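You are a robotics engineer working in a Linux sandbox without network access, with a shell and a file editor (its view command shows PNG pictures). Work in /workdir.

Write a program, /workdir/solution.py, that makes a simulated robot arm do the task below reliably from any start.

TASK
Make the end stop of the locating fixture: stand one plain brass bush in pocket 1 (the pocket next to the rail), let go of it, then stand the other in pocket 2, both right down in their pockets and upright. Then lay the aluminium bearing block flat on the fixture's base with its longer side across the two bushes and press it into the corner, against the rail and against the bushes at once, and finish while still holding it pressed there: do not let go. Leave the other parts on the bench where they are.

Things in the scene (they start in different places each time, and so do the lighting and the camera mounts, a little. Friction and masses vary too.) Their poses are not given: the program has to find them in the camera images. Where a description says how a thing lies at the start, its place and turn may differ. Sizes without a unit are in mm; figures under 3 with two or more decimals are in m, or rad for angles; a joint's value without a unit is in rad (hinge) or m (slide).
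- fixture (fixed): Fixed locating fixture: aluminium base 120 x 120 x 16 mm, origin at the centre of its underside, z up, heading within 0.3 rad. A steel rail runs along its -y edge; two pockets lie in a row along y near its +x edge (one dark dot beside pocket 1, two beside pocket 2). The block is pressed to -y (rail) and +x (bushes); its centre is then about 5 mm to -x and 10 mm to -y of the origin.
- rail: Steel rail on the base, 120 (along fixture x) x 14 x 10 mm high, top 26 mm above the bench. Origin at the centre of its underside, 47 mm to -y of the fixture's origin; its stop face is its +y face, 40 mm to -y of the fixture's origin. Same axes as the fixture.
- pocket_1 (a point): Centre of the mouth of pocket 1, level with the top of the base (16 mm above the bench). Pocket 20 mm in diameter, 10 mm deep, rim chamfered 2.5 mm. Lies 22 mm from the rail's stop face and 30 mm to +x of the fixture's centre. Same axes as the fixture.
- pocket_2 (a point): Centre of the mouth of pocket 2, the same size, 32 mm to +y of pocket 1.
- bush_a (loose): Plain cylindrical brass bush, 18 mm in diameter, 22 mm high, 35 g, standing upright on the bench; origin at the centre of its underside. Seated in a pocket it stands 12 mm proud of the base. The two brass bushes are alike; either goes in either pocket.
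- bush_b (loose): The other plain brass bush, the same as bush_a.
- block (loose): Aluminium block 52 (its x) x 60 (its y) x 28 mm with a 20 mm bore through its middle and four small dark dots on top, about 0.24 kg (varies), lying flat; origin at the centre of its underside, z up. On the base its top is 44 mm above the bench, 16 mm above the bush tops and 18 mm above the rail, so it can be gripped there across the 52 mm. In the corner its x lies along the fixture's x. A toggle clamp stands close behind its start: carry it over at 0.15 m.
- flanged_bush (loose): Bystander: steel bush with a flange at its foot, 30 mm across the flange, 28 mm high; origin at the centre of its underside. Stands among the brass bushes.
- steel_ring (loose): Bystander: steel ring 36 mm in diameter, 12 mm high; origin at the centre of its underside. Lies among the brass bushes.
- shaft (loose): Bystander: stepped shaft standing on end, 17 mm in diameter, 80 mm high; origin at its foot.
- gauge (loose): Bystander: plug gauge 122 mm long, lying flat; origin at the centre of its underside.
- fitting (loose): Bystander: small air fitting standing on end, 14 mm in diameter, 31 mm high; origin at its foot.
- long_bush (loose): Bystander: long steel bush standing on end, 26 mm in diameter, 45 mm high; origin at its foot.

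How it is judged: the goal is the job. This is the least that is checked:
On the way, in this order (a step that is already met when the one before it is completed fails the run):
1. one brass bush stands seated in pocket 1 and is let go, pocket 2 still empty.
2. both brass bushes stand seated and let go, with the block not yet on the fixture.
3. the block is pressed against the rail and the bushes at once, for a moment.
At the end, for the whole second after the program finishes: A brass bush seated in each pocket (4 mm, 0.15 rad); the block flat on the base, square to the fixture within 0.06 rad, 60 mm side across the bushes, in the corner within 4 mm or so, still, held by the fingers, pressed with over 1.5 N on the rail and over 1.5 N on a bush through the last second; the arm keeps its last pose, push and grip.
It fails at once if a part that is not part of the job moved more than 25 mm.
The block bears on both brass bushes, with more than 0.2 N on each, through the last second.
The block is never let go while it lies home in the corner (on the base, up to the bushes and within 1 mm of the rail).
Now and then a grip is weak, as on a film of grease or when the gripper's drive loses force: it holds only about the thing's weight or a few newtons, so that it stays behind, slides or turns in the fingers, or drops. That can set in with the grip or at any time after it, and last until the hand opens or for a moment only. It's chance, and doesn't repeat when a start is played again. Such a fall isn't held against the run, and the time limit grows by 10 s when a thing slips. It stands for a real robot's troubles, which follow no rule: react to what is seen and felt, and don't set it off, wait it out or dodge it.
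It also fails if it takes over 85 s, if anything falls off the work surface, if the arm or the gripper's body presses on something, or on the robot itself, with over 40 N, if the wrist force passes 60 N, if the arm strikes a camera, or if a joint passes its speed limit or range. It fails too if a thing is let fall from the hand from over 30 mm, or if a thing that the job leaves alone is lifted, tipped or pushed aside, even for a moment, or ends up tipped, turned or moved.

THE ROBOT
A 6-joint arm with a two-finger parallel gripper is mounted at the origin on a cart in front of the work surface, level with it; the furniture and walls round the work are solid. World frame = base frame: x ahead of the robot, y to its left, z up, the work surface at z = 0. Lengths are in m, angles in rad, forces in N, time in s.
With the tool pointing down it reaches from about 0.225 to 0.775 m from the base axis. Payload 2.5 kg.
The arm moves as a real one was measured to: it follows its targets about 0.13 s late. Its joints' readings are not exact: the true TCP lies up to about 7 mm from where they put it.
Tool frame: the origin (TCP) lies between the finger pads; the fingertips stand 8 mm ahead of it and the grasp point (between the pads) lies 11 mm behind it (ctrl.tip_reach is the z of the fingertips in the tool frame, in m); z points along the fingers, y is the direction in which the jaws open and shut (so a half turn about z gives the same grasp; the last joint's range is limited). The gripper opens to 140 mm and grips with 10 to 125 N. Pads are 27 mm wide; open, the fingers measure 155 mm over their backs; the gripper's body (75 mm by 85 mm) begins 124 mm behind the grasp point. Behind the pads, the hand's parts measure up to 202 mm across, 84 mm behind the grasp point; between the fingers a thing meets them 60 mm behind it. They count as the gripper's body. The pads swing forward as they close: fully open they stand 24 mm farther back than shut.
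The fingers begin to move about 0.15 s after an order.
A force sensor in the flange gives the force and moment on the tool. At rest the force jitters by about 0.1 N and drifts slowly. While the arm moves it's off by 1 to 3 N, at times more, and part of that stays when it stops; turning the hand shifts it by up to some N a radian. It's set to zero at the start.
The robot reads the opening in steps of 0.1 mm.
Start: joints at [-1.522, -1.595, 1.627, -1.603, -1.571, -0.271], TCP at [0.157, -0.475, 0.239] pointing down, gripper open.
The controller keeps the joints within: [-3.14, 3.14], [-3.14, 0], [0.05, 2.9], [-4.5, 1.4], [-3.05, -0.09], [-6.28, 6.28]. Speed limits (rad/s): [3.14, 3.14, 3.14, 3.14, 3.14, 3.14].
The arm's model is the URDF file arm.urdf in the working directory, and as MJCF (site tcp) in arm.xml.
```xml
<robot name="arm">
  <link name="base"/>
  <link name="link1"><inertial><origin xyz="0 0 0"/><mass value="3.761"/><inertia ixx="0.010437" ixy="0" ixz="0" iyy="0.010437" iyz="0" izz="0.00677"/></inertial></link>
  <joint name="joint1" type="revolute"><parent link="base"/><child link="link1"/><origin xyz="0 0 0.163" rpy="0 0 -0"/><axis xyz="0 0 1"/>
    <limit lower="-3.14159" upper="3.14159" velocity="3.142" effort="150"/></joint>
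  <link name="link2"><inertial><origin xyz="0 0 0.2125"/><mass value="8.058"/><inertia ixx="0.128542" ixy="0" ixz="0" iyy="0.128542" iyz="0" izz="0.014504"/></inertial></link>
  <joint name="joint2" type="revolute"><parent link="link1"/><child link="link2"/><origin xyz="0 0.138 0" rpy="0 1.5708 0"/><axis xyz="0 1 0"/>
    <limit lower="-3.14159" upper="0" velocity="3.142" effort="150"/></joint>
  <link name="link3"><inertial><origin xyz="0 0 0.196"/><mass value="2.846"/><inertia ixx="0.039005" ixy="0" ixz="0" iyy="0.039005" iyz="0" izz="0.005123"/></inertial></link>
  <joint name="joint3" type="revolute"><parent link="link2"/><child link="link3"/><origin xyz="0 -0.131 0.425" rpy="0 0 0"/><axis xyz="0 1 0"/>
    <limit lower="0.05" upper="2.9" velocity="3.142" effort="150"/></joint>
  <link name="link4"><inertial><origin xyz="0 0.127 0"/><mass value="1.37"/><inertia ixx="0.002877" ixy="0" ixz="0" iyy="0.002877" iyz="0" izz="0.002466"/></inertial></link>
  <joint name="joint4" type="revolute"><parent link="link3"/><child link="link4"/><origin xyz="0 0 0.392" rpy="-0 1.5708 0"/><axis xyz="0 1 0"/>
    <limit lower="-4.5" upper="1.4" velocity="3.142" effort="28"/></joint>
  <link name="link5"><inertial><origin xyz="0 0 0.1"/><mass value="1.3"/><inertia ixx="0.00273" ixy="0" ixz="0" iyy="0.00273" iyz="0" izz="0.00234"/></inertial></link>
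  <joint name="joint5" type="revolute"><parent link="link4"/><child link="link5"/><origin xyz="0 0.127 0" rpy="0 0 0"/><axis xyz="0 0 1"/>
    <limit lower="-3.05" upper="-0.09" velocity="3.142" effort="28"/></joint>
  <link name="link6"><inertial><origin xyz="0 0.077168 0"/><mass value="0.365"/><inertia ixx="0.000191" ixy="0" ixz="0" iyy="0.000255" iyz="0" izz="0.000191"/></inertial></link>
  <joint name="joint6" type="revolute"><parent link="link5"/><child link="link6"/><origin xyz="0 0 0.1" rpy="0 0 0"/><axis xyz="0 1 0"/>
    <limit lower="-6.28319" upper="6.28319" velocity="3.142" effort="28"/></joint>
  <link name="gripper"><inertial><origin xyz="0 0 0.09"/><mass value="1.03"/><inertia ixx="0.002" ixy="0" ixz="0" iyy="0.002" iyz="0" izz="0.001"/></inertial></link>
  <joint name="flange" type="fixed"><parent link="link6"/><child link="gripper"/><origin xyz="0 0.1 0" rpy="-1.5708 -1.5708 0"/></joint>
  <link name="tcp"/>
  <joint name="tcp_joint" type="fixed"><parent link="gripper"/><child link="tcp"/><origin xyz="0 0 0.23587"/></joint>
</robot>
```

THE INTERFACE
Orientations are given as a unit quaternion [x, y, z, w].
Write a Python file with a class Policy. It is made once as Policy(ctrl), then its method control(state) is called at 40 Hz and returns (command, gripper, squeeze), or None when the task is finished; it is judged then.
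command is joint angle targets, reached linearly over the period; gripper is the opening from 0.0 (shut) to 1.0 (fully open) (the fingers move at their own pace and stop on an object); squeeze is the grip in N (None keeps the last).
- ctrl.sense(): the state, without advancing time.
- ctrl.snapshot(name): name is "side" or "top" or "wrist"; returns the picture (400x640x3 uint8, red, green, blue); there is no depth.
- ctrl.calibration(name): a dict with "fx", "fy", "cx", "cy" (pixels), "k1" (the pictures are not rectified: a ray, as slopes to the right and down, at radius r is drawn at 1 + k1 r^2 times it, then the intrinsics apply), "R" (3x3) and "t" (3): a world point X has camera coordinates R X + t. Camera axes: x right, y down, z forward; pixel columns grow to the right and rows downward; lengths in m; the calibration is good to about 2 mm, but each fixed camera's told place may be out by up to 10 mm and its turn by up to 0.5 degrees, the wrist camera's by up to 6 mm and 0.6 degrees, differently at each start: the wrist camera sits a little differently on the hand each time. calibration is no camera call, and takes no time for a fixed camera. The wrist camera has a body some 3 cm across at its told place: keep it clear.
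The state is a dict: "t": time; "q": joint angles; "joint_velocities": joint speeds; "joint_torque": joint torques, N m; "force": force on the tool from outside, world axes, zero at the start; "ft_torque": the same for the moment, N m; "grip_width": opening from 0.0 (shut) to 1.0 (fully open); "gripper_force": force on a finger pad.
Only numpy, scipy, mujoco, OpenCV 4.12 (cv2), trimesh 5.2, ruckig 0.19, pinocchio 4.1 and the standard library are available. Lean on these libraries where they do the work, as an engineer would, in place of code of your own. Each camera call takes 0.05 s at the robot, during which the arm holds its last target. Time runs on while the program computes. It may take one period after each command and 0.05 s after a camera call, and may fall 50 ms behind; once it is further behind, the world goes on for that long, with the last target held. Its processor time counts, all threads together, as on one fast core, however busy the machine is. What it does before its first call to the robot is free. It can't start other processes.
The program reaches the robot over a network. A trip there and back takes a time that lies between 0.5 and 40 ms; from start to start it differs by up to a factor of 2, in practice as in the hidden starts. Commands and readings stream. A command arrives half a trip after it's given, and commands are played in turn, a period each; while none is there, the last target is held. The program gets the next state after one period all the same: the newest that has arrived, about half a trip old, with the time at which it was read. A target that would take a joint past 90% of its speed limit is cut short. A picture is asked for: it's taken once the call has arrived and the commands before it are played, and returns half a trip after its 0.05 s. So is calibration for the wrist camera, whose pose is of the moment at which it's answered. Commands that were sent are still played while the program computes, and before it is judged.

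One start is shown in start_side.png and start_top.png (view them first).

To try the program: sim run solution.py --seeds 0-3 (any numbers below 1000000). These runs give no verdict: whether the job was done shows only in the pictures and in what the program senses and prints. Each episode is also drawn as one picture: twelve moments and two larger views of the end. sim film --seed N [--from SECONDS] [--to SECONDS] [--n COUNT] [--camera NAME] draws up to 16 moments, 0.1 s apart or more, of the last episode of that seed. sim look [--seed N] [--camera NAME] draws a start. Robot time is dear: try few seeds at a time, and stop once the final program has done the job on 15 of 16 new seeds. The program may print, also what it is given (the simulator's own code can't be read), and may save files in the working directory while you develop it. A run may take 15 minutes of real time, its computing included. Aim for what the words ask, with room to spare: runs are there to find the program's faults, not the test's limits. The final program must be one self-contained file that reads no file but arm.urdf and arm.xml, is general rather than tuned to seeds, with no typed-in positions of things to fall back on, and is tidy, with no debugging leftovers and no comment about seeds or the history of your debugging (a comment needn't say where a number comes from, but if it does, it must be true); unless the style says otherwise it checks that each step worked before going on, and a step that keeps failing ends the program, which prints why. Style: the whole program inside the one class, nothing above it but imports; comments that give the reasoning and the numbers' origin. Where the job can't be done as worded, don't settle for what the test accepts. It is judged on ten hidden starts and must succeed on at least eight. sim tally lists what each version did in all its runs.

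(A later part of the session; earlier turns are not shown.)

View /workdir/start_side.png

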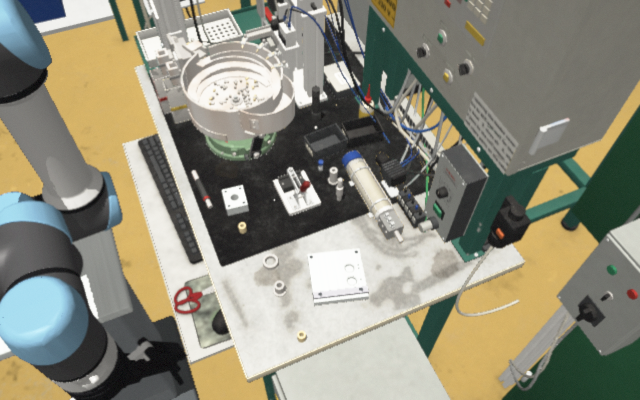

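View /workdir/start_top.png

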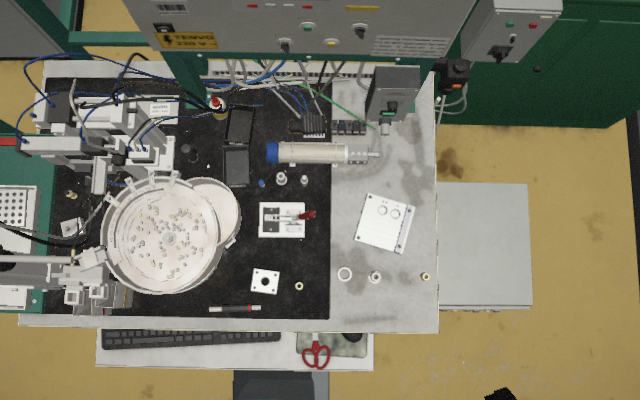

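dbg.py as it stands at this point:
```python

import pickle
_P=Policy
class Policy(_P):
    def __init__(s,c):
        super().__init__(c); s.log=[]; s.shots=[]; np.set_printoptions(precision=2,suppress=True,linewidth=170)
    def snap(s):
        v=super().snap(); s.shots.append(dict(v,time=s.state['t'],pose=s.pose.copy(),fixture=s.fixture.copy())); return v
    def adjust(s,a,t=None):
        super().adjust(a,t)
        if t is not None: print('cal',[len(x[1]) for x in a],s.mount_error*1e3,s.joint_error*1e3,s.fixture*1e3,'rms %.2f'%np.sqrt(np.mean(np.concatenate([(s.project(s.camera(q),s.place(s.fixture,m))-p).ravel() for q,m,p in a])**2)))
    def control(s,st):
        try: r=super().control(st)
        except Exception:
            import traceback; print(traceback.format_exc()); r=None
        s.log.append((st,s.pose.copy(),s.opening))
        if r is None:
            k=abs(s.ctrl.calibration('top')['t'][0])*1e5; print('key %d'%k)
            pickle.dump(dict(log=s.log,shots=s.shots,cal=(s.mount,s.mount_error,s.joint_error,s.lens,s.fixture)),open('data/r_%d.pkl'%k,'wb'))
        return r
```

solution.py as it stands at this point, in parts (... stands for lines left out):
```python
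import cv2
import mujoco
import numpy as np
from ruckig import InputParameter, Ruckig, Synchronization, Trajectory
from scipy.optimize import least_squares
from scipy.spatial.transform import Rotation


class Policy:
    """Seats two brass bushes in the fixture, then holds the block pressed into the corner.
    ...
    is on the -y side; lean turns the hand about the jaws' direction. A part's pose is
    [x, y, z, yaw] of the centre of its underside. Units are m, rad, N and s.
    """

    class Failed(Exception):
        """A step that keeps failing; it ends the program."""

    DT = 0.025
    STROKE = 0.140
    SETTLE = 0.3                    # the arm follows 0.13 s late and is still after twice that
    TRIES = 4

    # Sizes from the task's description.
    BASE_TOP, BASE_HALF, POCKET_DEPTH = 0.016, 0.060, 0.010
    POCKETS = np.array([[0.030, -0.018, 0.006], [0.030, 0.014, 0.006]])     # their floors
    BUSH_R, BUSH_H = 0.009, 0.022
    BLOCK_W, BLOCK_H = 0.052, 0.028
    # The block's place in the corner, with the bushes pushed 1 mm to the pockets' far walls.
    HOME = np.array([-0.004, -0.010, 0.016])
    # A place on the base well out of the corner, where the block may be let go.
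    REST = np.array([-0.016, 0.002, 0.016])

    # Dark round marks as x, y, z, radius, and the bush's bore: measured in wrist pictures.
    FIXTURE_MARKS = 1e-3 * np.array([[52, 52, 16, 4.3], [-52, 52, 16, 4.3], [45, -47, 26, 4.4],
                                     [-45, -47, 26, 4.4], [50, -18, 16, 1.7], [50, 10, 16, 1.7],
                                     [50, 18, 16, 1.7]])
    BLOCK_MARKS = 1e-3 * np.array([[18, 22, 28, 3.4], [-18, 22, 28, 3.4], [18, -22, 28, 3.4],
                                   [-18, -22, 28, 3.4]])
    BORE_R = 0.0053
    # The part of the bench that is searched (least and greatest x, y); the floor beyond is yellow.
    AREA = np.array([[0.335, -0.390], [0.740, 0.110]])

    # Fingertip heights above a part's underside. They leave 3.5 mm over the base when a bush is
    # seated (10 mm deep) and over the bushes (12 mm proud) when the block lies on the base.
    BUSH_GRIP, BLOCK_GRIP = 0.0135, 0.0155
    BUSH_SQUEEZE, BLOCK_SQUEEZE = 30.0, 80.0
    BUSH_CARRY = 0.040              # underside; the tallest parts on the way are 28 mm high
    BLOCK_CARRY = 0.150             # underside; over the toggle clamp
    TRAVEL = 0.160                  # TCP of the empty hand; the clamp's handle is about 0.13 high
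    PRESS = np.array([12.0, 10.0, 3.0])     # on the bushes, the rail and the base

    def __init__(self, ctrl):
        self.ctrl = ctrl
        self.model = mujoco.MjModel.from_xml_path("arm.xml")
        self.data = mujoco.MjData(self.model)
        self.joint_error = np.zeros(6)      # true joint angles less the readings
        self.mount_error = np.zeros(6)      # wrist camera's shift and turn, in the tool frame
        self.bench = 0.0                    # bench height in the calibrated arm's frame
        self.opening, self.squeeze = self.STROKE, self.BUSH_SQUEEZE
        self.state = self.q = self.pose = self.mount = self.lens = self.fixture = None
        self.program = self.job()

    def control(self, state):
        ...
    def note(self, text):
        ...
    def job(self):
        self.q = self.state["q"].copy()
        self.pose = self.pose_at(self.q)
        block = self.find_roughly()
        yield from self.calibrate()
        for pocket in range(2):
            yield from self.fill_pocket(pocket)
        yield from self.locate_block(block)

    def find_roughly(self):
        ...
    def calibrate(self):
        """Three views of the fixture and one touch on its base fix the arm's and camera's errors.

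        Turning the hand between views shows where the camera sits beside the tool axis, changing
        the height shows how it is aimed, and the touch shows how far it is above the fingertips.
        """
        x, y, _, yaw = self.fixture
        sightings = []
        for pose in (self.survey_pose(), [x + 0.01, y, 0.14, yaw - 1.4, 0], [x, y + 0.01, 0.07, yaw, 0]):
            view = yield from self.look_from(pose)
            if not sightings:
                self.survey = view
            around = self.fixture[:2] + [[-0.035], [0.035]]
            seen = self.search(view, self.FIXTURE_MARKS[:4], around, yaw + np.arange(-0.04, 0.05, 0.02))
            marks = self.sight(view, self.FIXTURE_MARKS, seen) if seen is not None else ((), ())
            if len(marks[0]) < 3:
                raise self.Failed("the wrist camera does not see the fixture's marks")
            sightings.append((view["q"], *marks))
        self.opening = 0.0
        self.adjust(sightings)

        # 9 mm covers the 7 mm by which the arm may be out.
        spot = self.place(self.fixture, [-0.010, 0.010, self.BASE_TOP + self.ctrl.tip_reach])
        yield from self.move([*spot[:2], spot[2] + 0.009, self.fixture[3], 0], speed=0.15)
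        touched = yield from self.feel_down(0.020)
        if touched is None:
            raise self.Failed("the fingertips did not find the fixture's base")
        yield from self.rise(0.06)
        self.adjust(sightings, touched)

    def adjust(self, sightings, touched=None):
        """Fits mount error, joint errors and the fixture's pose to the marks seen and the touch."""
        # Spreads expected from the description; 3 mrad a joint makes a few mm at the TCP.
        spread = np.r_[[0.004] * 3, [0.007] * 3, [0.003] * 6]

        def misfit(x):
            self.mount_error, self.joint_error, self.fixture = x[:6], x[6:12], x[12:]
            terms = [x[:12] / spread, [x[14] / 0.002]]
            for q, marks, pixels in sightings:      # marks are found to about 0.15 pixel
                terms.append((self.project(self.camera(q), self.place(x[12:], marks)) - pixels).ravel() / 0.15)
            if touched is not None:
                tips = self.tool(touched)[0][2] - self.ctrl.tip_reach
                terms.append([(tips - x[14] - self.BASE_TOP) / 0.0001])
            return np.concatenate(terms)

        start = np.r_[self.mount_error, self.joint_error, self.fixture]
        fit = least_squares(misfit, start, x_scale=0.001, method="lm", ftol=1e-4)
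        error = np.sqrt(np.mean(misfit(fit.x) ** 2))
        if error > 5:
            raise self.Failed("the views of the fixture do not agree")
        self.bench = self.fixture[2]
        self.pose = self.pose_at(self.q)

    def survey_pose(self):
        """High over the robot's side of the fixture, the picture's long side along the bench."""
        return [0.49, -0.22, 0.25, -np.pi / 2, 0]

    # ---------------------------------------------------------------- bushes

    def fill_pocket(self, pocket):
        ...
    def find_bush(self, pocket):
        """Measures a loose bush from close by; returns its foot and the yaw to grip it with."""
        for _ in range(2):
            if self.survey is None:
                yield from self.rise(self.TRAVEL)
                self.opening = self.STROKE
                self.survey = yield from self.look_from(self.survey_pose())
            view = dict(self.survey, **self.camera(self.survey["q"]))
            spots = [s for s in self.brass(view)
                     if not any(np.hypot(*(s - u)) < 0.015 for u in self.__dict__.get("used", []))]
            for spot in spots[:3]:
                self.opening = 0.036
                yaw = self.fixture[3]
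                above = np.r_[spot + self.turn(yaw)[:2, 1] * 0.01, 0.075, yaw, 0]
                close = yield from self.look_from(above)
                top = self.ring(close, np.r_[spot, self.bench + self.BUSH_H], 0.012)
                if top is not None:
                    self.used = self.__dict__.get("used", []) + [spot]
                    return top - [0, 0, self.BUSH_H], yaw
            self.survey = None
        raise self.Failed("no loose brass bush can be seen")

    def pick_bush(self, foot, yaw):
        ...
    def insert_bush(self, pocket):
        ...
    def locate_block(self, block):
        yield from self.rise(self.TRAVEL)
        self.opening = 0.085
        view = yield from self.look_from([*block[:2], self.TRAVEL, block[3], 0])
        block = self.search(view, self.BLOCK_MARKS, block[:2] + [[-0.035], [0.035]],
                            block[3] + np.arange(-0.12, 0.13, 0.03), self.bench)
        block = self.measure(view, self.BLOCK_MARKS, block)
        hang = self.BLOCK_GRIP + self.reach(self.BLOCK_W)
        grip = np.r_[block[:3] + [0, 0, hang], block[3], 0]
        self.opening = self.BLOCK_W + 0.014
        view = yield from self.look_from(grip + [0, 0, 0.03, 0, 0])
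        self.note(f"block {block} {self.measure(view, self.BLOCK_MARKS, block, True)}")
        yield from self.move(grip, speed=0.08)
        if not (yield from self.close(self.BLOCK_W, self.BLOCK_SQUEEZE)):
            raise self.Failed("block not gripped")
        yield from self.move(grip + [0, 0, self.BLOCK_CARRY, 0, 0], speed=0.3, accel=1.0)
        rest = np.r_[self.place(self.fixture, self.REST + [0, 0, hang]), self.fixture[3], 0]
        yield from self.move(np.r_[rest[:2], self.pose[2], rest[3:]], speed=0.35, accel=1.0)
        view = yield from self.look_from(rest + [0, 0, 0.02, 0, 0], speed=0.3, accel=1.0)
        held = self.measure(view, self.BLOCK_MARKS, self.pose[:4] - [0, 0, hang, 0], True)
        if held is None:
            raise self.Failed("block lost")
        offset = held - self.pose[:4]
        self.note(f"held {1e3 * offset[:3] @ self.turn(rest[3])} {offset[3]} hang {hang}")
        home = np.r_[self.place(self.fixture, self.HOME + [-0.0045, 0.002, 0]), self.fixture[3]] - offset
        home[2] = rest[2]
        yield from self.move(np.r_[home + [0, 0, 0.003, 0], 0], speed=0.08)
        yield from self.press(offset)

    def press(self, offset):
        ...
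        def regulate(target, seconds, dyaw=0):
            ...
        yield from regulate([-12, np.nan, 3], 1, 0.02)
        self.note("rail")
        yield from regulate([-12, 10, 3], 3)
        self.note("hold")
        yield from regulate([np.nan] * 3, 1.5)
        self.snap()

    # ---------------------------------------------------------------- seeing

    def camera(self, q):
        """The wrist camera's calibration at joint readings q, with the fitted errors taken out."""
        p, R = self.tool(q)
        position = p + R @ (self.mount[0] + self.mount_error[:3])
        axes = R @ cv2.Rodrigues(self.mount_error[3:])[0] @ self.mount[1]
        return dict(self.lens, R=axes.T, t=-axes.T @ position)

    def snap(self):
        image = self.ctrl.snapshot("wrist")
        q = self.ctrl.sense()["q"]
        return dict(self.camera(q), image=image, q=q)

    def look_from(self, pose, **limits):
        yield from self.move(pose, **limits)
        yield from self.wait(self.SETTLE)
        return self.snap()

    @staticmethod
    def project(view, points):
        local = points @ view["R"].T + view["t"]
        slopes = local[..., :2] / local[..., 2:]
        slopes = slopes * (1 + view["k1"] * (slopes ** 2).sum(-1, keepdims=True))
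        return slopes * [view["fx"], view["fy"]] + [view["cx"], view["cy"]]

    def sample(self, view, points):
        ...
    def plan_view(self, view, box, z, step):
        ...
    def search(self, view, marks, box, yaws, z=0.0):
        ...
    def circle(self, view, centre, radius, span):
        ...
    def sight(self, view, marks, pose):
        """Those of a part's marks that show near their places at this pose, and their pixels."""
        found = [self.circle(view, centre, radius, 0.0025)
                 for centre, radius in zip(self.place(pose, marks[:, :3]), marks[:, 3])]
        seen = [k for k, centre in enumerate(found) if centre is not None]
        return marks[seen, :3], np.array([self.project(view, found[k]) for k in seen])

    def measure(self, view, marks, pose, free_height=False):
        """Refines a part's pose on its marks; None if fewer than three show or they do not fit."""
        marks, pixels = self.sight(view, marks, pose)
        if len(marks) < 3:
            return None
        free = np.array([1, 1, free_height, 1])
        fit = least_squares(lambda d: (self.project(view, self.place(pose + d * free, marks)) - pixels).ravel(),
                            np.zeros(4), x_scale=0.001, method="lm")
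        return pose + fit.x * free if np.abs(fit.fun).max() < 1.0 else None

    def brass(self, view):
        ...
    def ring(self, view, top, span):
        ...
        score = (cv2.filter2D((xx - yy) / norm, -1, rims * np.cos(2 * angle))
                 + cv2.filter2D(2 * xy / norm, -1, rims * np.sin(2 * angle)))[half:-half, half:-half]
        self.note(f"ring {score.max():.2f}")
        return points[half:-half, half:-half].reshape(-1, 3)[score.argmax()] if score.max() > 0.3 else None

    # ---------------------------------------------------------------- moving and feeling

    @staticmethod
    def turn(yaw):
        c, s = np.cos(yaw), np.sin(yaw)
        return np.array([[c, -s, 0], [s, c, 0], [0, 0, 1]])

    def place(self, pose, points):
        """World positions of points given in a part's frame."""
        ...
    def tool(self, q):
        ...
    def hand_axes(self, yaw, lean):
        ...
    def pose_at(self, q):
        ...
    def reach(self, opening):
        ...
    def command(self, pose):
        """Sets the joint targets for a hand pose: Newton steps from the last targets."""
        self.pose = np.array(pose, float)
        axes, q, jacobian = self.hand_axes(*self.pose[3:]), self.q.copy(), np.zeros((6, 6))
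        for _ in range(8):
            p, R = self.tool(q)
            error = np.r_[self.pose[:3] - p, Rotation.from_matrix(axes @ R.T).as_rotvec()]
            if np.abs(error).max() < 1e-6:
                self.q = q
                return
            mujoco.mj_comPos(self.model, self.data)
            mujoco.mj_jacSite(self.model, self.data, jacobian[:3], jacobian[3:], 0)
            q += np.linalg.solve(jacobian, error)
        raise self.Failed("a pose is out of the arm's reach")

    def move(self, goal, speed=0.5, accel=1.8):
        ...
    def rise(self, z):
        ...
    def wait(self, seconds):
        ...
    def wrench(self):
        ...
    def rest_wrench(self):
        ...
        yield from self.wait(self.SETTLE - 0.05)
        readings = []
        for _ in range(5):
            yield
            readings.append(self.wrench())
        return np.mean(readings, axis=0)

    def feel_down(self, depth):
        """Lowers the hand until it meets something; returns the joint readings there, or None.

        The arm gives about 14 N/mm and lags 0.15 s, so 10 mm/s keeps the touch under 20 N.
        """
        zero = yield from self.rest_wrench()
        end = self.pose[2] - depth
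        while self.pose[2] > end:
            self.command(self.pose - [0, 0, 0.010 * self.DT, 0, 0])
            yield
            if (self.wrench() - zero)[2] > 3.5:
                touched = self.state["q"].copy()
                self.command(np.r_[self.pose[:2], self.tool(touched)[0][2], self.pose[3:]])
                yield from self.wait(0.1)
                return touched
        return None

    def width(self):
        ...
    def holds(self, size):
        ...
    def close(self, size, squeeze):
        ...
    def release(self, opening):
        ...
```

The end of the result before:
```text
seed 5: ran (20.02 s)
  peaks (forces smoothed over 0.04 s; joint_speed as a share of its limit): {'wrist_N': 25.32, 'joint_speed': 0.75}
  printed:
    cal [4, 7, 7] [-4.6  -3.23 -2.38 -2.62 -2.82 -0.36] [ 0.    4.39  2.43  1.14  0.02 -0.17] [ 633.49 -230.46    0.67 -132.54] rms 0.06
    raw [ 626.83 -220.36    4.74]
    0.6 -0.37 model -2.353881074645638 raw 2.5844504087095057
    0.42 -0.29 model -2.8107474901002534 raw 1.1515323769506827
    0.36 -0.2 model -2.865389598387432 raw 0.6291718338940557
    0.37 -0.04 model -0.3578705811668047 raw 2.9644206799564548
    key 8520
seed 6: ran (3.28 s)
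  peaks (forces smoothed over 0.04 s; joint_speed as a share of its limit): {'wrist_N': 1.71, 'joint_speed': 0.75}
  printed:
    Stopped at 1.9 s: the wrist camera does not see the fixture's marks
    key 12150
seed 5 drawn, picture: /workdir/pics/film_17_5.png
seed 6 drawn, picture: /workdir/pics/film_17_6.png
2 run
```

```bash
cd /workdir; cp solution.py v1.py; python - <<'E'
s=open('solution.py').read()
def between(a,b,new):
    global s
    i=s.index(a); j=s.index(b,i) if b else len(s); s=s[:i]+new+s[j:]

between('    DT = 0.025','    def __init__','''    DT = 0.025
    STROKE = 0.140
    SETTLE = 0.3                    # the arm follows 0.13 s late and is still after twice that
    TRIES = 6

    # Sizes from the task's description; places are in the fixture's frame.
    BASE_TOP, BASE_HALF, POCKET_DEPTH = 0.016, 0.060, 0.010
    POCKETS = np.array([[0.030, -0.018, 0.006], [0.030, 0.014, 0.006]])     # their floors
    BUSH_R, BUSH_H = 0.009, 0.022
    BLOCK_W, BLOCK_H = 0.052, 0.028
    PAD_HALF = 0.0135
    # The block's place in the corner, with the bushes pushed 1 mm to the pockets' far walls.
    HOME = np.array([-0.004, -0.010, 0.016])
    # Where a part is set down to be gripped anew; a block there is 12 mm off rail and bushes.
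    REST = np.array([-0.016, 0.002, 0.016])

    # Dark round marks as x, y, z, radius, and the bush's bore: measured in wrist pictures.
    FIXTURE_MARKS = 1e-3 * np.array([[52, 52, 16, 4.3], [-52, 52, 16, 4.3], [45, -47, 26, 4.4],
                                     [-45, -47, 26, 4.4], [50, -18, 16, 1.7], [50, 10, 16, 1.7],
                                     [50, 18, 16, 1.7]])
    BLOCK_MARKS = 1e-3 * np.array([[18, 22, 28, 3.4], [-18, 22, 28, 3.4], [18, -22, 28, 3.4],
                                   [-18, -22, 28, 3.4]])
    BORE_R = 0.0053
    # The part of the bench that is searched (least and greatest x, y); the floor beyond is yellow.
    AREA = np.array([[0.335, -0.390], [0.740, 0.110]])
    # Touches on the mat and the bare bench lay 0.4 to 2.9 mm below the fixture's underside.
    BENCH_BELOW = 0.0016

    # Fingertip heights above a part's underside. They leave 3.5 mm over the base when a bush is
    # seated (10 mm deep) and over the bushes (12 mm proud) when the block lies on the base.
    BUSH_GRIP, BLOCK_GRIP = 0.0135, 0.0155
    BUSH_SQUEEZE, BLOCK_SQUEEZE = 25.0, 80.0
    BUSH_CARRY = 0.040              # underside; the tallest parts on the way are 28 mm high
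    BLOCK_CARRY = 0.150             # underside; over the toggle clamp
    TRAVEL = 0.155                  # TCP of the empty hand; the clamp's handle is about 0.13 high
    # Force on the block from bushes, rail and base, in the fixture's axes. Sliding along the
    # bushes was measured at under 2 N, so most of the 9 N is the rail's.
    PRESS = np.array([-12.0, 9.0, 4.0])

''')
s=s.replace('''        self.opening, self.squeeze = self.STROKE, self.BUSH_SQUEEZE
''','''        self.leads = []                     # places where a loose bush was last seen or left
        self.opening, self.squeeze = self.STROKE, self.BUSH_SQUEEZE
''')
s=s.replace("yield from self.locate_block(block)","yield from self.fit_block(block)")
s=s.replace("(self.survey_pose(), [x + 0.01, y, 0.14,","(self.survey_pose(y), [x + 0.01, y, self.TRAVEL,")
s=s.replace('''            if not sightings:
                self.survey = view
''','').replace('''            sightings.append((view["q"], *marks))''','''            sightings.append((view, *marks))''')
s=s.replace('''            for q, marks, pixels in sightings:      # marks are found to about 0.15 pixel
                terms.append((self.project(self.camera(q), self.place(x[12:], marks)) - pixels).ravel() / 0.15)''','''            for view, marks, pixels in sightings:       # marks are found to about 0.15 pixel
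                expected = self.project(self.camera(view["q"]), self.place(x[12:], marks))
                terms.append((expected - pixels).ravel() / 0.15)''')
s=s.replace("self.bench = self.fixture[2]\n","self.bench = self.fixture[2] - self.BENCH_BELOW\n")
s=s.replace('''        yield from self.rise(0.06)
        self.adjust(sightings, touched)
''','''        yield from self.rise(self.TRAVEL)
        self.adjust(sightings, touched)
        survey = sightings[0][0]
        self.leads = self.brass({**survey, **self.camera(survey["q"])})
''')
between('    def survey_pose','    # ---------------------------------------------------------------- seeing','''    def survey_pose(self, y, ahead=0.0):
        """A view with its long side along the bench, from the near edge of the area onward.

        From this height the picture reaches back to 0.16 behind the TCP.
        """
        return [self.AREA[0, 0] + 0.155 + ahead, y, 0.25, -np.pi / 2, 0]

    def in_fixture(self, point):
        return (point - self.fixture[:3]) @ self.turn(self.fixture[3])

    def over_fixture(self, place, height):
        """The hand pose, square to the fixture, with the TCP this high above a place on it."""
        return np.r_[self.place(self.fixture, place + [0, 0, height]), self.fixture[3], 0]

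    def support(self, spot):
        """Height of what a bush at this x, y stands on: bench, base, rail or a pocket's floor."""
        local = self.in_fixture(np.r_[spot, 0])[:2]
        if np.abs(local).max() > self.BASE_HALF:
            return self.bench
        if np.linalg.norm(self.POCKETS[:, :2] - local, axis=1).min() < 0.0025:
            return self.fixture[2] + self.POCKETS[0, 2]
        on_rail = abs(local[1] + 0.047) < 0.007
        return self.fixture[2] + self.BASE_TOP + 0.010 * on_rail

    # ---------------------------------------------------------------- bushes

    def fill_pocket(self, pocket):
        """Each try starts by looking, so it goes on from wherever the last one left the bush."""
        for _ in range(self.TRIES):
            view, spot = yield from self.find_bush(pocket)
            seated = self.seated(view, pocket)
            if not seated:
                top = self.ring(view, np.r_[spot, self.support(spot) + self.BUSH_H], 0.006)
                lying = self.barrel(view, spot) if top is None else None
                if lying is not None:
                    yield from self.stand_up(*lying)
                elif (yield from self.pick_bush(view, spot if top is None else top[:2])):
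                    seated = yield from self.insert_bush(pocket)
            if seated:
                self.note(f"a bush is seated in pocket {pocket + 1}")
                return
        raise self.Failed(f"could not seat a bush in pocket {pocket + 1}")

    def seated(self, view, pocket):
        """A seated, upright bush has its top within the pocket's 1 mm of play; 0.6 mm for error."""
        expected = self.place(self.fixture, self.POCKETS[pocket] + [0, 0, self.BUSH_H])
        top = self.ring(view, expected, 0.005)
        return (top is not None and np.linalg.norm(top - expected) < 0.0016
                and any(np.linalg.norm(spot - top[:2]) < 0.008 for spot in self.brass(view)))

    def find_bush(self, pocket):
        """Finds a bush that is not in a pocket filled before; returns a close view and its x, y."""
        pockets = self.place(self.fixture, self.POCKETS)[:, :2]

        def loose(view, near):
            spots = [s for s in self.brass(view) if all(np.linalg.norm(s - p) > 0.013 for p in pockets[:pocket])]
            return sorted(spots, key=lambda s: np.linalg.norm(s - near))

        surveys = [self.survey_pose(self.fixture[1]), self.survey_pose(self.fixture[1], 0.13),
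                   self.survey_pose(self.AREA[:, 1].mean())]
        yield from self.rise(self.TRAVEL)
        while self.leads or surveys:
            if not self.leads:
                self.opening = self.STROKE
                self.leads = loose((yield from self.look_from(surveys.pop(0))), pockets[pocket])
                continue
            # The camera is 70 mm to one side of the TCP. Seen from nearly straight above, an
            # error in the bush's height does not shift it.
            lead, yaw = self.leads.pop(0), self.fixture[3]
            self.opening = 0.036
            view = yield from self.look_from([*(lead + 0.045 * self.turn(yaw)[:2, 1]), self.TRAVEL, yaw, 0])
            spots = loose(view, lead)
            if spots and np.linalg.norm(spots[0] - lead) < 0.03:
                return view, spots[0]
        raise self.Failed("no loose brass bush can be seen")

    def free_yaw(self, view, foot):
        """The hand's turn that sets the fingers down on the plainest ground beside a bush."""
        across, along = np.meshgrid(np.linspace(0.015, 0.033, 13), np.linspace(-0.018, 0.018, 25))
        costs = {}
        for turn in (0, -np.pi / 4, np.pi / 4, -np.pi / 2):
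            yaw, cost = self.fixture[3] + turn, 0.012 * bool(turn)
            for side in (-1, 1):
                points = self.place([*foot, yaw], np.stack([side * across, along, 0 * along + self.BUSH_GRIP], -1))
                edges = np.hypot(*np.gradient(np.log(self.sample(view, points).mean(-1) + 60)))
                local = self.in_fixture(points)
                in_base = (np.abs(local[..., :2]).max(-1) < self.BASE_HALF) & (local[..., 2] < self.BASE_TOP + 0.001)
                cost += (edges - 0.05).clip(0).mean() + in_base.mean()
            costs[yaw] = cost
        return min(costs, key=costs.get)

    def pick_bush(self, view, spot):
        foot = np.r_[spot, self.support(spot)]
        grip = np.r_[foot + [0, 0, self.bush_hang()], self.free_yaw(view, foot), 0]
        if (yield from self.take(grip, self.BUSH_H - self.BUSH_GRIP, 2 * self.BUSH_R, self.BUSH_SQUEEZE)):
            height = max(self.bench + self.BUSH_CARRY, foot[2] + 0.025) + self.bush_hang()
            yield from self.rise(height, speed=0.12)
            yield from self.wait(0.15)
            if self.holds(2 * self.BUSH_R):
                return True
            self.note("the bush stayed behind")
        yield from self.release(0.036)
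        self.leads.insert(0, spot)
        return False

    def bush_hang(self):
        """Height of the TCP above a held bush's foot."""
        return self.BUSH_GRIP + self.reach(2 * self.BUSH_R)

    def insert_bush(self, pocket):
        """Carries the held bush to a pocket and seats it; tells whether it stands there."""
        seat = self.over_fixture(self.POCKETS[pocket], self.bush_hang())
        over = np.r_[seat[:2], self.pose[2], seat[3:]]
        # Along the bench first and then outward, which keeps the hand away from the clamp. Low
        # and slow, so that a bush that slips out does not go far.
        corner = (over + self.pose) / 2
        if self.pose[1] > over[1]:
            corner[:2] = self.pose[0], over[1]
        view = yield from self.look_from(over, via=corner, speed=0.2, accel=0.8)
        if not self.holds(2 * self.BUSH_R):
            self.note("the bush dropped on the way")
            self.leads = []
            return False
        straight = self.hangs_straight(view)
        if not straight:
            self.note("the bush has moved in the fingers: setting it down to grip it anew")
            seat = self.over_fixture(self.REST, self.bush_hang())
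            yield from self.move(np.r_[seat[:2], self.pose[2], seat[3:]], speed=0.1)
        yield from self.move(seat + [0, 0, self.POCKET_DEPTH + 0.004, 0, 0], speed=0.1)
        # If the bush is not felt within 2.5 mm past its seat it has slid up the pads and is down.
        yield from self.feel_down(self.POCKET_DEPTH + 0.0065)
        yield from self.release(0.030)
        if straight:
            view = yield from self.look_from(seat + [0, 0, 0.05, 0, 0], speed=0.2)
            if self.seated(view, pocket):
                return True
            self.note("the bush is not seated")
        self.leads.insert(0, seat[:2])
        return False

    def hangs_straight(self, view):
        """Whether the held bush's top and the near edge of its foot show where they should."""
        foot = self.pose[:3] - [0, 0, self.bush_hang()]
        top = self.ring(view, foot + [0, 0, self.BUSH_H], 0.005)
        if top is None:
            return False
        across, along = np.meshgrid(np.linspace(-0.002, 0.002, 5), np.arange(-0.016, -0.004, 0.0002))
        points = self.place([*foot, self.pose[3]], np.stack([across, along, 0 * along], -1))
        edge = along[(self.brass_mask(view, self.sample(view, points)).mean(1) > 0.5).argmax(), 0]
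        self.note(f"in hand {1e3 * (top - foot) @ self.turn(self.pose[3])} {1e3 * edge:.1f}")
        return np.linalg.norm((top - foot)[:2]) < 0.0016 and abs(edge + 0.0083) < 0.0016

    def stand_up(self, centre, yaw):
        """Stands a toppled bush on the base: grips it leaning 35 degrees one way along its axis
        and sets it down leaning 55 degrees the other way."""
        self.note("the bush lies on its side: standing it up")
        lean = np.radians(35)
        # Of the axis's two ends, lean toward the one that is away from the tall equipment,
        # which stands ahead and to the left.
        if self.turn(yaw)[:2, 1] @ [0.4, 1] > 0:
            yaw -= np.pi * np.sign(yaw)
        # The TCP from the bush's centre, along its axis and up, such that the pads' lower
        # corners clear the ground by 1.5 mm while it lies and by 2 mm when it stands.
        reach = self.reach(2 * self.BUSH_R)
        along = self.PAD_HALF * np.cos(lean) - self.BUSH_H / 2 + 0.002 + reach * np.sin(lean)
        up = self.PAD_HALF * np.sin(lean) - self.BUSH_R + 0.0015 + reach * np.cos(lean)
        grip = np.r_[self.place([*centre, yaw], np.array([0, along, up])), yaw, -lean]
        self.opening = 0.032
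        yield from self.move(np.r_[grip[:2], self.TRAVEL, grip[3:]])
        yield from self.move(grip + [0, 0, 0.018, 0, 0], speed=0.25)
        yield from self.feel_down(0.024)
        self.leads.insert(0, centre[:2])
        if self.pose[2] > grip[2] + 0.002:
            self.note("something is in the fingers' way")
        else:
            yield from self.rise(self.pose[2] + 0.0015)
            if (yield from self.close(2 * self.BUSH_R, self.BUSH_SQUEEZE)):
                stand = self.over_fixture(self.REST + [0, -up, 0], self.BUSH_H / 2 + along)
                stand[4] = np.pi / 2 - lean
                yield from self.rise(0.09, speed=0.2)
                yield from self.move(np.r_[stand[:2], self.pose[2], stand[3:]], speed=0.2)
                self.leads = []
                if self.holds(2 * self.BUSH_R):
                    yield from self.move(stand + [0, 0, 0.006, 0, 0], speed=0.15)
                    yield from self.feel_down(0.010)
                    self.leads = [self.place(self.fixture, self.REST)[:2]]
        yield from self.release(0.036)
        yield from self.rise(self.pose[2] + 0.05)

    # ---------------------------------------------------------------- block

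    def fit_block(self, block):
        """Brings the block into the corner; a poor grip is renewed at the resting place."""
        for _ in range(self.TRIES):
            block = yield from self.pick_block(block)
            if self.opening > 0:
                continue
            rest = self.over_fixture(self.REST, self.block_hang())
            if np.linalg.norm(self.pose[:2] - rest[:2]) > 0.02:
                yield from self.rise(self.bench + self.BLOCK_CARRY + self.block_hang(), speed=0.3, accel=1.0)
                yield from self.move(np.r_[rest[:2], self.pose[2], rest[3:]], speed=0.35, accel=1.0)
                if self.holds(self.BLOCK_W):
                    yield from self.move(rest + [0, 0, 0.035, 0, 0], speed=0.3, accel=1.0)
            yield from self.wait(self.SETTLE)
            if not self.holds(self.BLOCK_W):
                self.note("the block dropped on the way")
                block = None
                continue
            offset = self.block_in_hand()
            if offset is None:
                self.note("the block has moved in the fingers: setting it down to grip it anew")
                yield from self.move(np.r_[rest[:2], self.pose[2], rest[3:]], speed=0.1)
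                yield from self.feel_down(self.pose[2] - rest[2] + 0.002, speed=0.015)
            elif (yield from self.press(offset)):
                self.note("the block is held pressed against the rail and both bushes")
                return
            else:
                yield from self.back_out()
            yield from self.release(self.BLOCK_W + 0.016)
            block = rest[:4] - [0, 0, self.block_hang(), 0]
        raise self.Failed("could not press the block into the corner")

    def block_hang(self):
        """Height of the TCP above the held block's underside."""
        return self.BLOCK_GRIP + self.reach(self.BLOCK_W)

    def find_block(self, guess):
        """Measures the block from above a guess of its pose, or else after searching the bench."""
        any_yaw = np.arange(-1.56, 1.57, 0.06)
        surveys = [self.survey_pose(self.AREA[:, 1].mean()), self.survey_pose(self.fixture[1], 0.13)]
        yield from self.rise(self.TRAVEL)
        while guess is not None or surveys:
            if guess is None:
                self.opening = self.STROKE
                view = yield from self.look_from(surveys.pop(0))
                guess = self.search(view, self.BLOCK_MARKS, self.AREA, any_yaw, self.bench + 0.008)
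                continue
            self.opening = self.BLOCK_W + 0.016
            view = yield from self.look_from([*guess[:2], self.TRAVEL, guess[3], 0])
            guess = self.search(view, self.BLOCK_MARKS, guess[:2] + [[-0.035], [0.035]],
                                guess[3] + np.arange(-0.3, 0.31, 0.04), guess[2])
            block, tilt = self.measure_block(view, guess)
            if block is not None:
                self.note(f"block {block * 1e3} {tilt:.3f}")
                return block
            guess = None
        raise self.Failed("the block cannot be seen lying with its dots up")

    def pick_block(self, guess):
        """Grips the block and lifts it a little, leaving the hand shut only if it came along.

        Returns where it lay.
        """
        block = yield from self.find_block(guess)
        grip = np.r_[block[:3] + [0, 0, self.block_hang()], block[3], 0]
        if (yield from self.take(grip, self.BLOCK_H - self.BLOCK_GRIP, self.BLOCK_W, self.BLOCK_SQUEEZE)):
            yield from self.rise(grip[2] + 0.018, speed=0.1)
            yield from self.wait(self.SETTLE)
            # A block that lay aslant is taken as it is, to be laid flat on the base.
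            found, _ = self.measure_block(self.snap(), self.pose[:4] - [0, 0, self.block_hang(), 0])
            if self.holds(self.BLOCK_W) and (found is None or found[2] > block[2] + 0.014):
                return block
            self.note("the block stayed behind")
            if self.holds(self.BLOCK_W):
                yield from self.feel_down(0.018, speed=0.015)
        yield from self.release(self.BLOCK_W + 0.016)
        return block

    def block_in_hand(self):
        """The held block's pose less the hand's; None unless it is level and where it was gripped."""
        expected = self.pose[:4] - [0, 0, self.block_hang(), 0]
        block, tilt = self.measure_block(self.snap(), expected)
        if block is not None: self.note(f"held {(block - expected) * 1e3} {tilt:.3f}")
        if block is None or tilt > 0.04 or np.linalg.norm((block - expected)[:3]) > 0.003:
            return None
        return block - self.pose[:4]

    def press(self, offset):
        """Lays the block on the base, slides it up to the bushes, then along them to the rail.

        Each axis moves at a speed in proportion to its force error. With the measured 6 N/mm
        sideways and 14 N/mm downward the gains close the error in about 0.3 s, twice the arm's
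        lag. Tells whether the block ends up pressed home.
        """
        axes = self.turn(self.fixture[3])
        home = np.r_[self.place(self.fixture, self.HOME) - offset[:3], self.fixture[3] - offset[3], 0]
        # 1.5 mm short of a bush that stands at the near wall of its pocket, 2 mm off the rail.
        start = home + np.r_[axes @ [-0.0035, 0.002, 0.002], 0, 0]
        yield from self.move(start, via=np.r_[start[:2], self.pose[2], start[3:]], speed=0.1)
        zero = yield from self.rest_wrench()
        gain = np.array([0.0005, 0.0005, 0.0004])
        wrench = np.zeros(6)
        for active in ([0, 0, 1], [1, 0, 1], [1, 1, 1]):
            steady = 0
            while steady < (16 if all(active) else 4):
                wrench += 0.5 * (self.wrench() - zero - wrench)
                force = wrench[:3] @ axes
                error = (force - self.PRESS) * active
                # Before the rail takes part, the moment shows where the bushes' force acts, as
                # a distance from midway between them (16 mm is one bush alone). Friction at
                # the bushes acts half the block's width from the tool axis.
                lopsided = 0.0
                if active[0] and not active[1] and force[0] < 0.6 * self.PRESS[0]:
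                    midway = self.POCKETS[:, 1].mean() - self.in_fixture(self.pose[:3])[1]
                    lopsided = (wrench[5] - force[1] * self.BLOCK_W / 2) / -force[0] - midway
                    lopsided -= np.clip(lopsided, -0.004, 0.004)
                velocity = np.r_[axes @ (gain * error).clip(-0.004, 0.004), 4 * lopsided, 0]
                self.command(self.pose + velocity * self.DT)
                yield
                steady = steady + 1 if np.abs(error).max() < 1.5 and abs(lopsided) < 0.002 else 0
                # A firm grip gives less than 3.5 mm under these forces.
                beyond = (self.pose - home)[:3] @ axes * [1, -1, -1]
                if (beyond > [0.006, 0.005, 0.003]).any() or abs(self.pose[3] - home[3]) > 0.04 or not self.firm():
                    self.note("the grip gives way under the push")
                    return False
            self.note(f"press {force} {wrench[5]:.3f} beyond {beyond * 1e3} yaw {(self.pose[3] - home[3]) * 1e3:.1f}")
        block, tilt = self.measure_block(self.snap(), np.r_[self.place(self.fixture, self.HOME), self.fixture[3]])
        yield
        if block is not None: self.note(f"home {(self.in_fixture(block[:3]) - self.HOME) * 1e3} {block[3] - self.fixture[3]:.3f} {tilt:.3f}")
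        if (block is None or tilt > 0.05 or abs(block[3] - self.fixture[3]) > 0.03
                or np.abs(self.in_fixture(block[:3]) - self.HOME).max() > 0.002):
            self.note("the picture does not show the block flat in the corner")
            return False
        return self.firm() and np.abs((self.wrench() - zero)[:3] @ axes - self.PRESS).max() < 3

    def back_out(self):
        """Draws the block out of the corner, where it must not be let go, to the resting place."""
        rest = self.over_fixture(self.REST, 0)
        rest[2] = self.pose[2] + 0.0005
        view = yield from self.look_from(rest, speed=0.03)
        block, _ = self.measure_block(view, self.search(
            view, self.BLOCK_MARKS, rest[:2] + [[-0.025], [0.025]], rest[3] + np.arange(-0.12, 0.13, 0.04),
            self.fixture[2] + self.BASE_TOP))
        if block is not None and np.abs(self.in_fixture(block[:3]) - self.HOME)[:2].max() < 0.006:
            raise self.Failed("the block would not come out of the corner to be gripped anew")

''')
between('    def look_from','    @staticmethod\n    def project','''    def look_from(self, pose, **path):
        yield from self.move(pose, **path)
        yield from self.wait(self.SETTLE)
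        return self.snap()

''')
between('    def measure(','    def ring(','''    def measure_block(self, view, guess):
        """The block's pose, taken from its top face, and its tilt; None, None if not seen."""
        if guess is None:
            return None, None
        marks, pixels = self.sight(view, self.BLOCK_MARKS, guess)
        if len(marks) < 3:
            return None, None
        top = np.array([0, 0, self.BLOCK_H])

        def misfit(x):
            tilted = (marks - top) @ cv2.Rodrigues(np.r_[x[4:], 0])[0].T + top
            # Three marks leave the tilt ill defined, so it is drawn gently toward level.
            return np.r_[(self.project(view, self.place(x, tilted)) - pixels).ravel(), x[4:] * 2]

        fit = least_squares(misfit, np.r_[guess, 0, 0], x_scale=[0.001] * 3 + [0.02] * 3, method="lm")
        if np.abs(fit.fun[:-2]).max() > 1.0:
            return None, None
        return fit.x[:4], np.hypot(*fit.x[4:])

    @staticmethod
    def brass_mask(view, colours):
        """How surely each colour is brass, from 0 to 1.

        Lack of blue as a share of brightness is alike in light and shade. The pale parts of the
        picture give the tint of the light; steel is level with that and brass well above it.
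        """
        def yellow(c):
            return 1 - (c[..., 2] + 20) / ((c[..., 0] + c[..., 1]) / 2 + 20)

        whole = view["image"][::4, ::4].astype(np.float32)
        pale = yellow(whole)[(whole[..., 1] > 90) & (whole[..., 1] < 240) & (yellow(whole) < 0.2)]
        red, green = colours[..., 0], colours[..., 1]
        golden = (green > 0.7 * red) & (green < 1.05 * red) & (red > 50)
        return ((yellow(colours) - np.median(pale) - 0.08) / 0.08).clip(0, 1) * golden

    def brass(self, view):
        """The x, y of bush-sized patches of brass, the clearest first."""
        step = 0.0015
        plan, points = self.plan_view(view, self.AREA, self.bench + 0.015, step)
        mask = cv2.morphologyEx(self.brass_mask(view, plan), cv2.MORPH_CLOSE, np.ones((3, 3)))  # fills glare
        distance = step * np.hypot(*np.mgrid[-13:14, -13:14])
        inner, outer = distance < 0.010, (distance > 0.015) & (distance < 0.019)
        kernel = inner / inner.sum() - 2 * outer / outer.sum()
        score = cv2.filter2D(mask, -1, kernel, borderType=cv2.BORDER_CONSTANT)
        spots = []
        while score.max() > 0.3:        # a bush fills over half the disc, a yellow edge a fifth
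            spots.append(points.reshape(-1, 3)[score.argmax(), :2]); self.note(f"brass {score.max():.2f}")
            score[np.linalg.norm(points[..., :2] - spots[-1], axis=-1) < 0.017] = 0
        return spots

    def barrel(self, view, spot):
        """Centre of a bush on its side and the yaw that puts the jaws across it; or None."""
        z = max(self.support(spot), self.support(spot + 0.006)) + self.BUSH_R
        plan, points = self.plan_view(view, spot + [[-0.02], [0.02]], z, 0.0004)
        mask = cv2.medianBlur((self.brass_mask(view, plan) > 0.5).astype(np.uint8), 3) > 0
        outline = points[mask & (np.linalg.norm(points[..., :2] - spot, axis=-1) < 0.018), :2]
        if len(outline) < 100:
            return None
        centre, (a, b), degrees = cv2.minAreaRect(outline.astype(np.float32))
        if abs(min(a, b) - 2 * self.BUSH_R) > 0.003 or abs(max(a, b) - self.BUSH_H) > 0.004:
            return None
        return np.r_[centre, z], np.radians(degrees - 90 * (a > b))

''')
between('    def move(','    def wait(','''    def move(self, goal, via=None, speed=0.5, accel=1.8):
        """Jerk-limited move from rest to rest: straight, or a parabola that is drawn toward via."""
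        start, goal = self.pose, np.array(goal, float)
        via = (start + goal) / 2 if via is None else via
        # The most that position, yaw and lean change per unit of the path's parameter.
        legs = 2 * np.abs([via - start, goal - via])
        size = np.r_[np.linalg.norm(legs[:, :3], axis=1).max(), legs[:, 3:].max(0)].clip(1e-4)
        plan, path = InputParameter(1), Trajectory(1)
        plan.current_position, plan.target_position = [0.0], [1.0]
        plan.max_velocity = [min([speed, 1.6, 1.0] / size)]
        plan.max_acceleration = [min([accel, 6.0, 3.0] / size)]
        plan.max_jerk = [12 * plan.max_acceleration[0]]
        Ruckig(1).calculate(plan, path)
        for k in range(int(np.ceil(path.duration / self.DT))):
            s = path.at_time(min((k + 1) * self.DT, path.duration))[0][0]
            self.command((1 - s) ** 2 * start + 2 * s * (1 - s) * via + s ** 2 * goal)
            yield

    def rise(self, z, **limits):
        if self.pose[2] < z - 1e-4:
            yield from self.move(np.r_[self.pose[:2], z, self.pose[3:]], **limits)

''')
between('    def feel_down(',None,'''    def feel_down(self, depth, speed=0.010):
        """Lowers the hand until it meets something; returns the joint readings there, or None.

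        The arm gives about 14 N/mm and lags 0.15 s, so 10 mm/s keeps the touch under 20 N.
        """
        zero = yield from self.rest_wrench()
        end = self.pose[2] - depth
        for _ in range(round((depth / speed + 0.2) / self.DT)):
            self.command(np.r_[self.pose[:2], max(self.pose[2] - speed * self.DT, end), self.pose[3:]])
            yield
            if (self.wrench() - zero)[2] > 3.5:
                touched = self.state["q"].copy()
                self.command(np.r_[self.pose[:2], self.tool(touched)[0][2], self.pose[3:]])
                yield from self.wait(0.1)
                return touched
        return None

    def holds(self, size):
        """Whether the fingers are on a part of this size; the soft pads read up to 5 mm less."""
        return -0.008 < self.state["grip_width"] * self.STROKE - size < 0.003

    def firm(self):
        return self.state["gripper_force"] > 0.5 * self.squeeze

    def take(self, grip, overlap, size, squeeze):
        """Lowers the open fingers round a part, by feel from its top on, and grips it."""
        above = grip + [0, 0, overlap + 0.002, 0, 0]
        yield from self.move(above + [0, 0, 0.03, 0, 0], via=np.r_[grip[:2], self.pose[2], grip[3:]])
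        yield from self.move(above, speed=0.2)
        yield from self.feel_down(overlap + 0.002, speed=0.02)
        if self.pose[2] > grip[2] + 0.002:
            self.note("something is in the fingers' way")
            return False
        return (yield from self.close(size, squeeze))

    def close(self, size, squeeze):
        """Shuts the fingers; tells whether they grip something of this size firmly."""
        self.opening, self.squeeze = 0.0, squeeze
        yield from self.wait(0.5)
        if self.holds(size) and self.firm():
            return True
        self.note("the grip is not firm")
        return False

    def release(self, opening):
        self.opening = opening
        yield from self.wait(0.35)
''')
s=s.replace("InputParameter, Ruckig, Synchronization, Trajectory","InputParameter, Ruckig, Trajectory")
s=s.replace('''            if np.abs(error).max() < 1e-6:
                self.q = q
                return
''','''            if np.abs(error).max() < 1e-6 and (np.abs(q - self.JOINTS.mean(1)) < np.ptp(self.JOINTS, axis=1) / 2).all():
                self.q = q
                return
''').replace("    TRIES = 6\n","    TRIES = 6\n    JOINTS = np.array([[-3.14, 3.14], [-3.14, 0], [0.05, 2.9], [-4.5, 1.4], [-3.05, -0.09], [-6.28, 6.28]])\n")
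open('solution.py','w').write(s)
d=open('dbg.py').read().replace("s.camera(q)","s.camera(q['q'])")
d+='''    def feel_down(s,depth,speed=.01):
        z=s.pose[2]; r=yield from super().feel_down(depth,speed)
        if r is not None: s.note('touch %.1f of %.1f'%((z-s.pose[2])*1e3,depth*1e3))
        return r
    def close(s,a,b):
        r=yield from super().close(a,b); s.note('closed %.1f %.1f N yaw %.2f'%(s.state['grip_width']*140,s.state['gripper_force'],s.pose[3]-s.fixture[3])); return r
'''
open('dbg.py','w').write(d)
E
cat solution.py dbg.py > dev.py; sim run dev.py --seeds 4-7
```

```text
seed 4: ran (44.75 s)
  peaks (forces smoothed over 0.04 s; joint_speed as a share of its limit): {'wrist_N': 17.0, 'joint_speed': 0.73}
  printed:
      6.3 s  touch 7.4 of 20.0
    cal [7, 7, 7] [-2.39 -1.21 -4.88 -3.51  1.62  7.82] [-0.    4.26  3.71  0.08  0.46  1.4 ] [ 602.37 -264.81    0.28 -254.4 ] rms 0.09
      7.0 s  brass 0.99
      7.0 s  brass 0.81
      8.2 s  brass 0.78
      8.2 s  ring 0.00
      8.2 s  ring 0.81
     11.0 s  closed 15.6 25.7 N yaw 0.00
     14.3 s  ring 0.62
     14.3 s  in hand [ 0.06 -0.24 22.  ] -8.4
     16.8 s  touch 15.2 of 16.5
     17.9 s  ring 0.58
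     17.9 s  brass 0.96
     17.9 s  brass 0.91
     17.9 s  a bush is seated in pocket 1
     19.5 s  brass 0.98
     19.5 s  brass 0.70
     19.5 s  ring 0.21
     19.5 s  ring 0.68
     22.3 s  closed 15.3 26.2 N yaw 0.00
     25.2 s  ring 0.59
     25.2 s  in hand [-0.12 -0.55 22.  ] -8.8
     27.4 s  touch 12.7 of 16.5
     28.5 s  ring 0.58
     28.5 s  brass 0.90
     28.5 s  brass 0.79
     28.5 s  a bush is seated in pocket 2
     30.4 s  block [ 449.33  -39.28    0.32 -147.33] 0.017
     33.4 s  closed 47.9 78.9 N yaw 0.11
     37.1 s  held [-0.06  0.18 -1.35  0.06] 0.006
     39.8 s  press [-0.84  1.03  3.28] -0.001 beyond [-3.5  -2.    0.34] yaw 0.0
     41.7 s  press [-10.89  -0.32   4.8 ] 0.065 beyond [ 2.11 -2.   -0.53] yaw 0.0
     43.4 s  press [-11.67   8.68   4.22] 0.010 beyond [ 2.46  1.86 -1.13] yaw 0.0
     43.4 s  home [ 0.95 -0.38  0.29] 0.000 0.006
     43.4 s  the block is held pressed against the rail and both bushes
    key 8177
seed 5: ran (44.62 s)
  peaks (forces smoothed over 0.04 s; joint_speed as a share of its limit): {'wrist_N': 15.98, 'joint_speed': 0.74}
  printed:
      6.4 s  touch 7.5 of 20.0
    cal [4, 7, 7] [-4.27 -3.   -2.32 -1.7  -3.72 -0.61] [ 0.    3.66  3.22  1.13 -0.52 -0.21] [ 633.1  -230.56    0.79 -132.35] rms 0.07
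      7.1 s  brass 0.87
      7.1 s  brass 0.79
      8.3 s  brass 0.96
      8.3 s  brass 0.74
      8.3 s  ring 0.05
      8.3 s  ring 0.59
     11.1 s  closed 15.3 26.2 N yaw 0.00
     13.7 s  ring 0.60
     13.7 s  in hand [ 0.07 -0.5  22.  ] -8.6
     16.0 s  touch 12.6 of 16.5
     17.1 s  ring 0.55
     17.1 s  brass 0.66
     17.1 s  brass 0.49
     17.1 s  a bush is seated in pocket 1
     18.8 s  brass 0.96
     18.8 s  brass 0.78
     18.8 s  ring 0.11
     18.8 s  ring 0.68
     21.6 s  closed 15.3 26.2 N yaw 0.00
     25.2 s  ring 0.61
     25.2 s  in hand [ 0.1  -0.74 22.  ] -9.0
     27.4 s  touch 12.5 of 16.5
     28.5 s  ring 0.62
     28.5 s  brass 0.80
     28.5 s  brass 0.75
     28.5 s  a bush is seated in pocket 2
     30.3 s  block [ 473.99  -54.93    0.55 -303.45] 0.013
     33.2 s  closed 47.9 79.0 N yaw -0.17
     36.9 s  held [ 0.04 -0.15 -1.06 -2.02] 0.003
     39.5 s  press [-0.83  0.06  3.3 ] -0.009 beyond [-3.5  -2.    0.22] yaw 0.0
     41.5 s  press [-10.86  -0.5    4.93] 0.056 beyond [ 2.18 -2.   -0.68] yaw 0.0
     43.2 s  press [-12.     8.52   4.24] -0.032 beyond [ 2.28  2.04 -1.17] yaw 0.0
     43.3 s  home [ 0.93 -0.49  0.41] 0.001 0.007
     43.3 s  the block is held pressed against the rail and both bushes
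    key 8520
seed 6: ran (3.28 s)
  peaks (forces smoothed over 0.04 s; joint_speed as a share of its limit): {'wrist_N': 1.5, 'joint_speed': 0.71}
  printed:
    Stopped at 1.9 s: the wrist camera does not see the fixture's marks
    key 12150
seed 7: ran (43.51 s)
  peaks (forces smoothed over 0.04 s; joint_speed as a share of its limit): {'wrist_N': 16.69, 'joint_speed': 0.74}
  printed:
      6.5 s  touch 8.7 of 20.0
    cal [7, 7, 6] [-0.86  0.98  0.92 -0.22  3.89  9.55] [ 0.    3.99  3.14  0.66 -0.23  1.8 ] [ 580.7  -245.81    0.57 -144.23] rms 0.09
      7.1 s  brass 0.97
      7.1 s  brass 0.83
      8.2 s  brass 0.82
      8.2 s  brass 0.77
      8.2 s  ring 0.09
      8.2 s  ring 0.58
     11.0 s  closed 15.3 26.1 N yaw 0.00
     13.5 s  ring 0.42
     13.5 s  in hand [-0.04  0.25 22.  ] -8.0
     15.8 s  touch 12.7 of 16.5
     16.9 s  ring 0.49
     16.9 s  brass 0.97
     16.9 s  brass 0.92
     16.9 s  a bush is seated in pocket 1
     18.5 s  brass 0.98
     18.5 s  brass 0.72
     18.5 s  ring 0.22
     18.5 s  ring 0.63
     21.3 s  closed 15.3 26.2 N yaw 0.00
     24.1 s  ring 0.43
     24.1 s  in hand [-0.14 -0.78 22.  ] -9.0
     26.4 s  touch 12.7 of 16.5
     27.5 s  ring 0.48
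     27.5 s  brass 0.90
     27.5 s  brass 0.80
     27.5 s  a bush is seated in pocket 2
     29.3 s  block [455.2  -42.09   0.2    4.25] 0.008
     32.2 s  closed 47.9 78.9 N yaw 0.15
     35.9 s  held [ 0.05  0.01 -0.88 -0.81] 0.002
     38.6 s  press [-0.31  0.73  3.33] 0.002 beyond [-3.5  -2.    0.34] yaw 0.0
     40.6 s  press [-10.88  -0.21   4.8 ] 0.064 beyond [ 2.34 -2.   -0.57] yaw 0.0
     42.1 s  press [-11.66   8.43   4.19] -0.017 beyond [ 2.57  1.77 -1.16] yaw 0.0
     42.2 s  home [ 1.04 -0.33  0.28] 0.000 0.005
     42.2 s  the block is held pressed against the rail and both bushes
    key 11073
seed 4 drawn, picture: /workdir/pics/film_21_4.png
seed 5 drawn, picture: /workdir/pics/film_21_5.png
seed 6 drawn, picture: /workdir/pics/film_21_6.png
seed 7 drawn, picture: /workdir/pics/film_21_7.png
4 run
```

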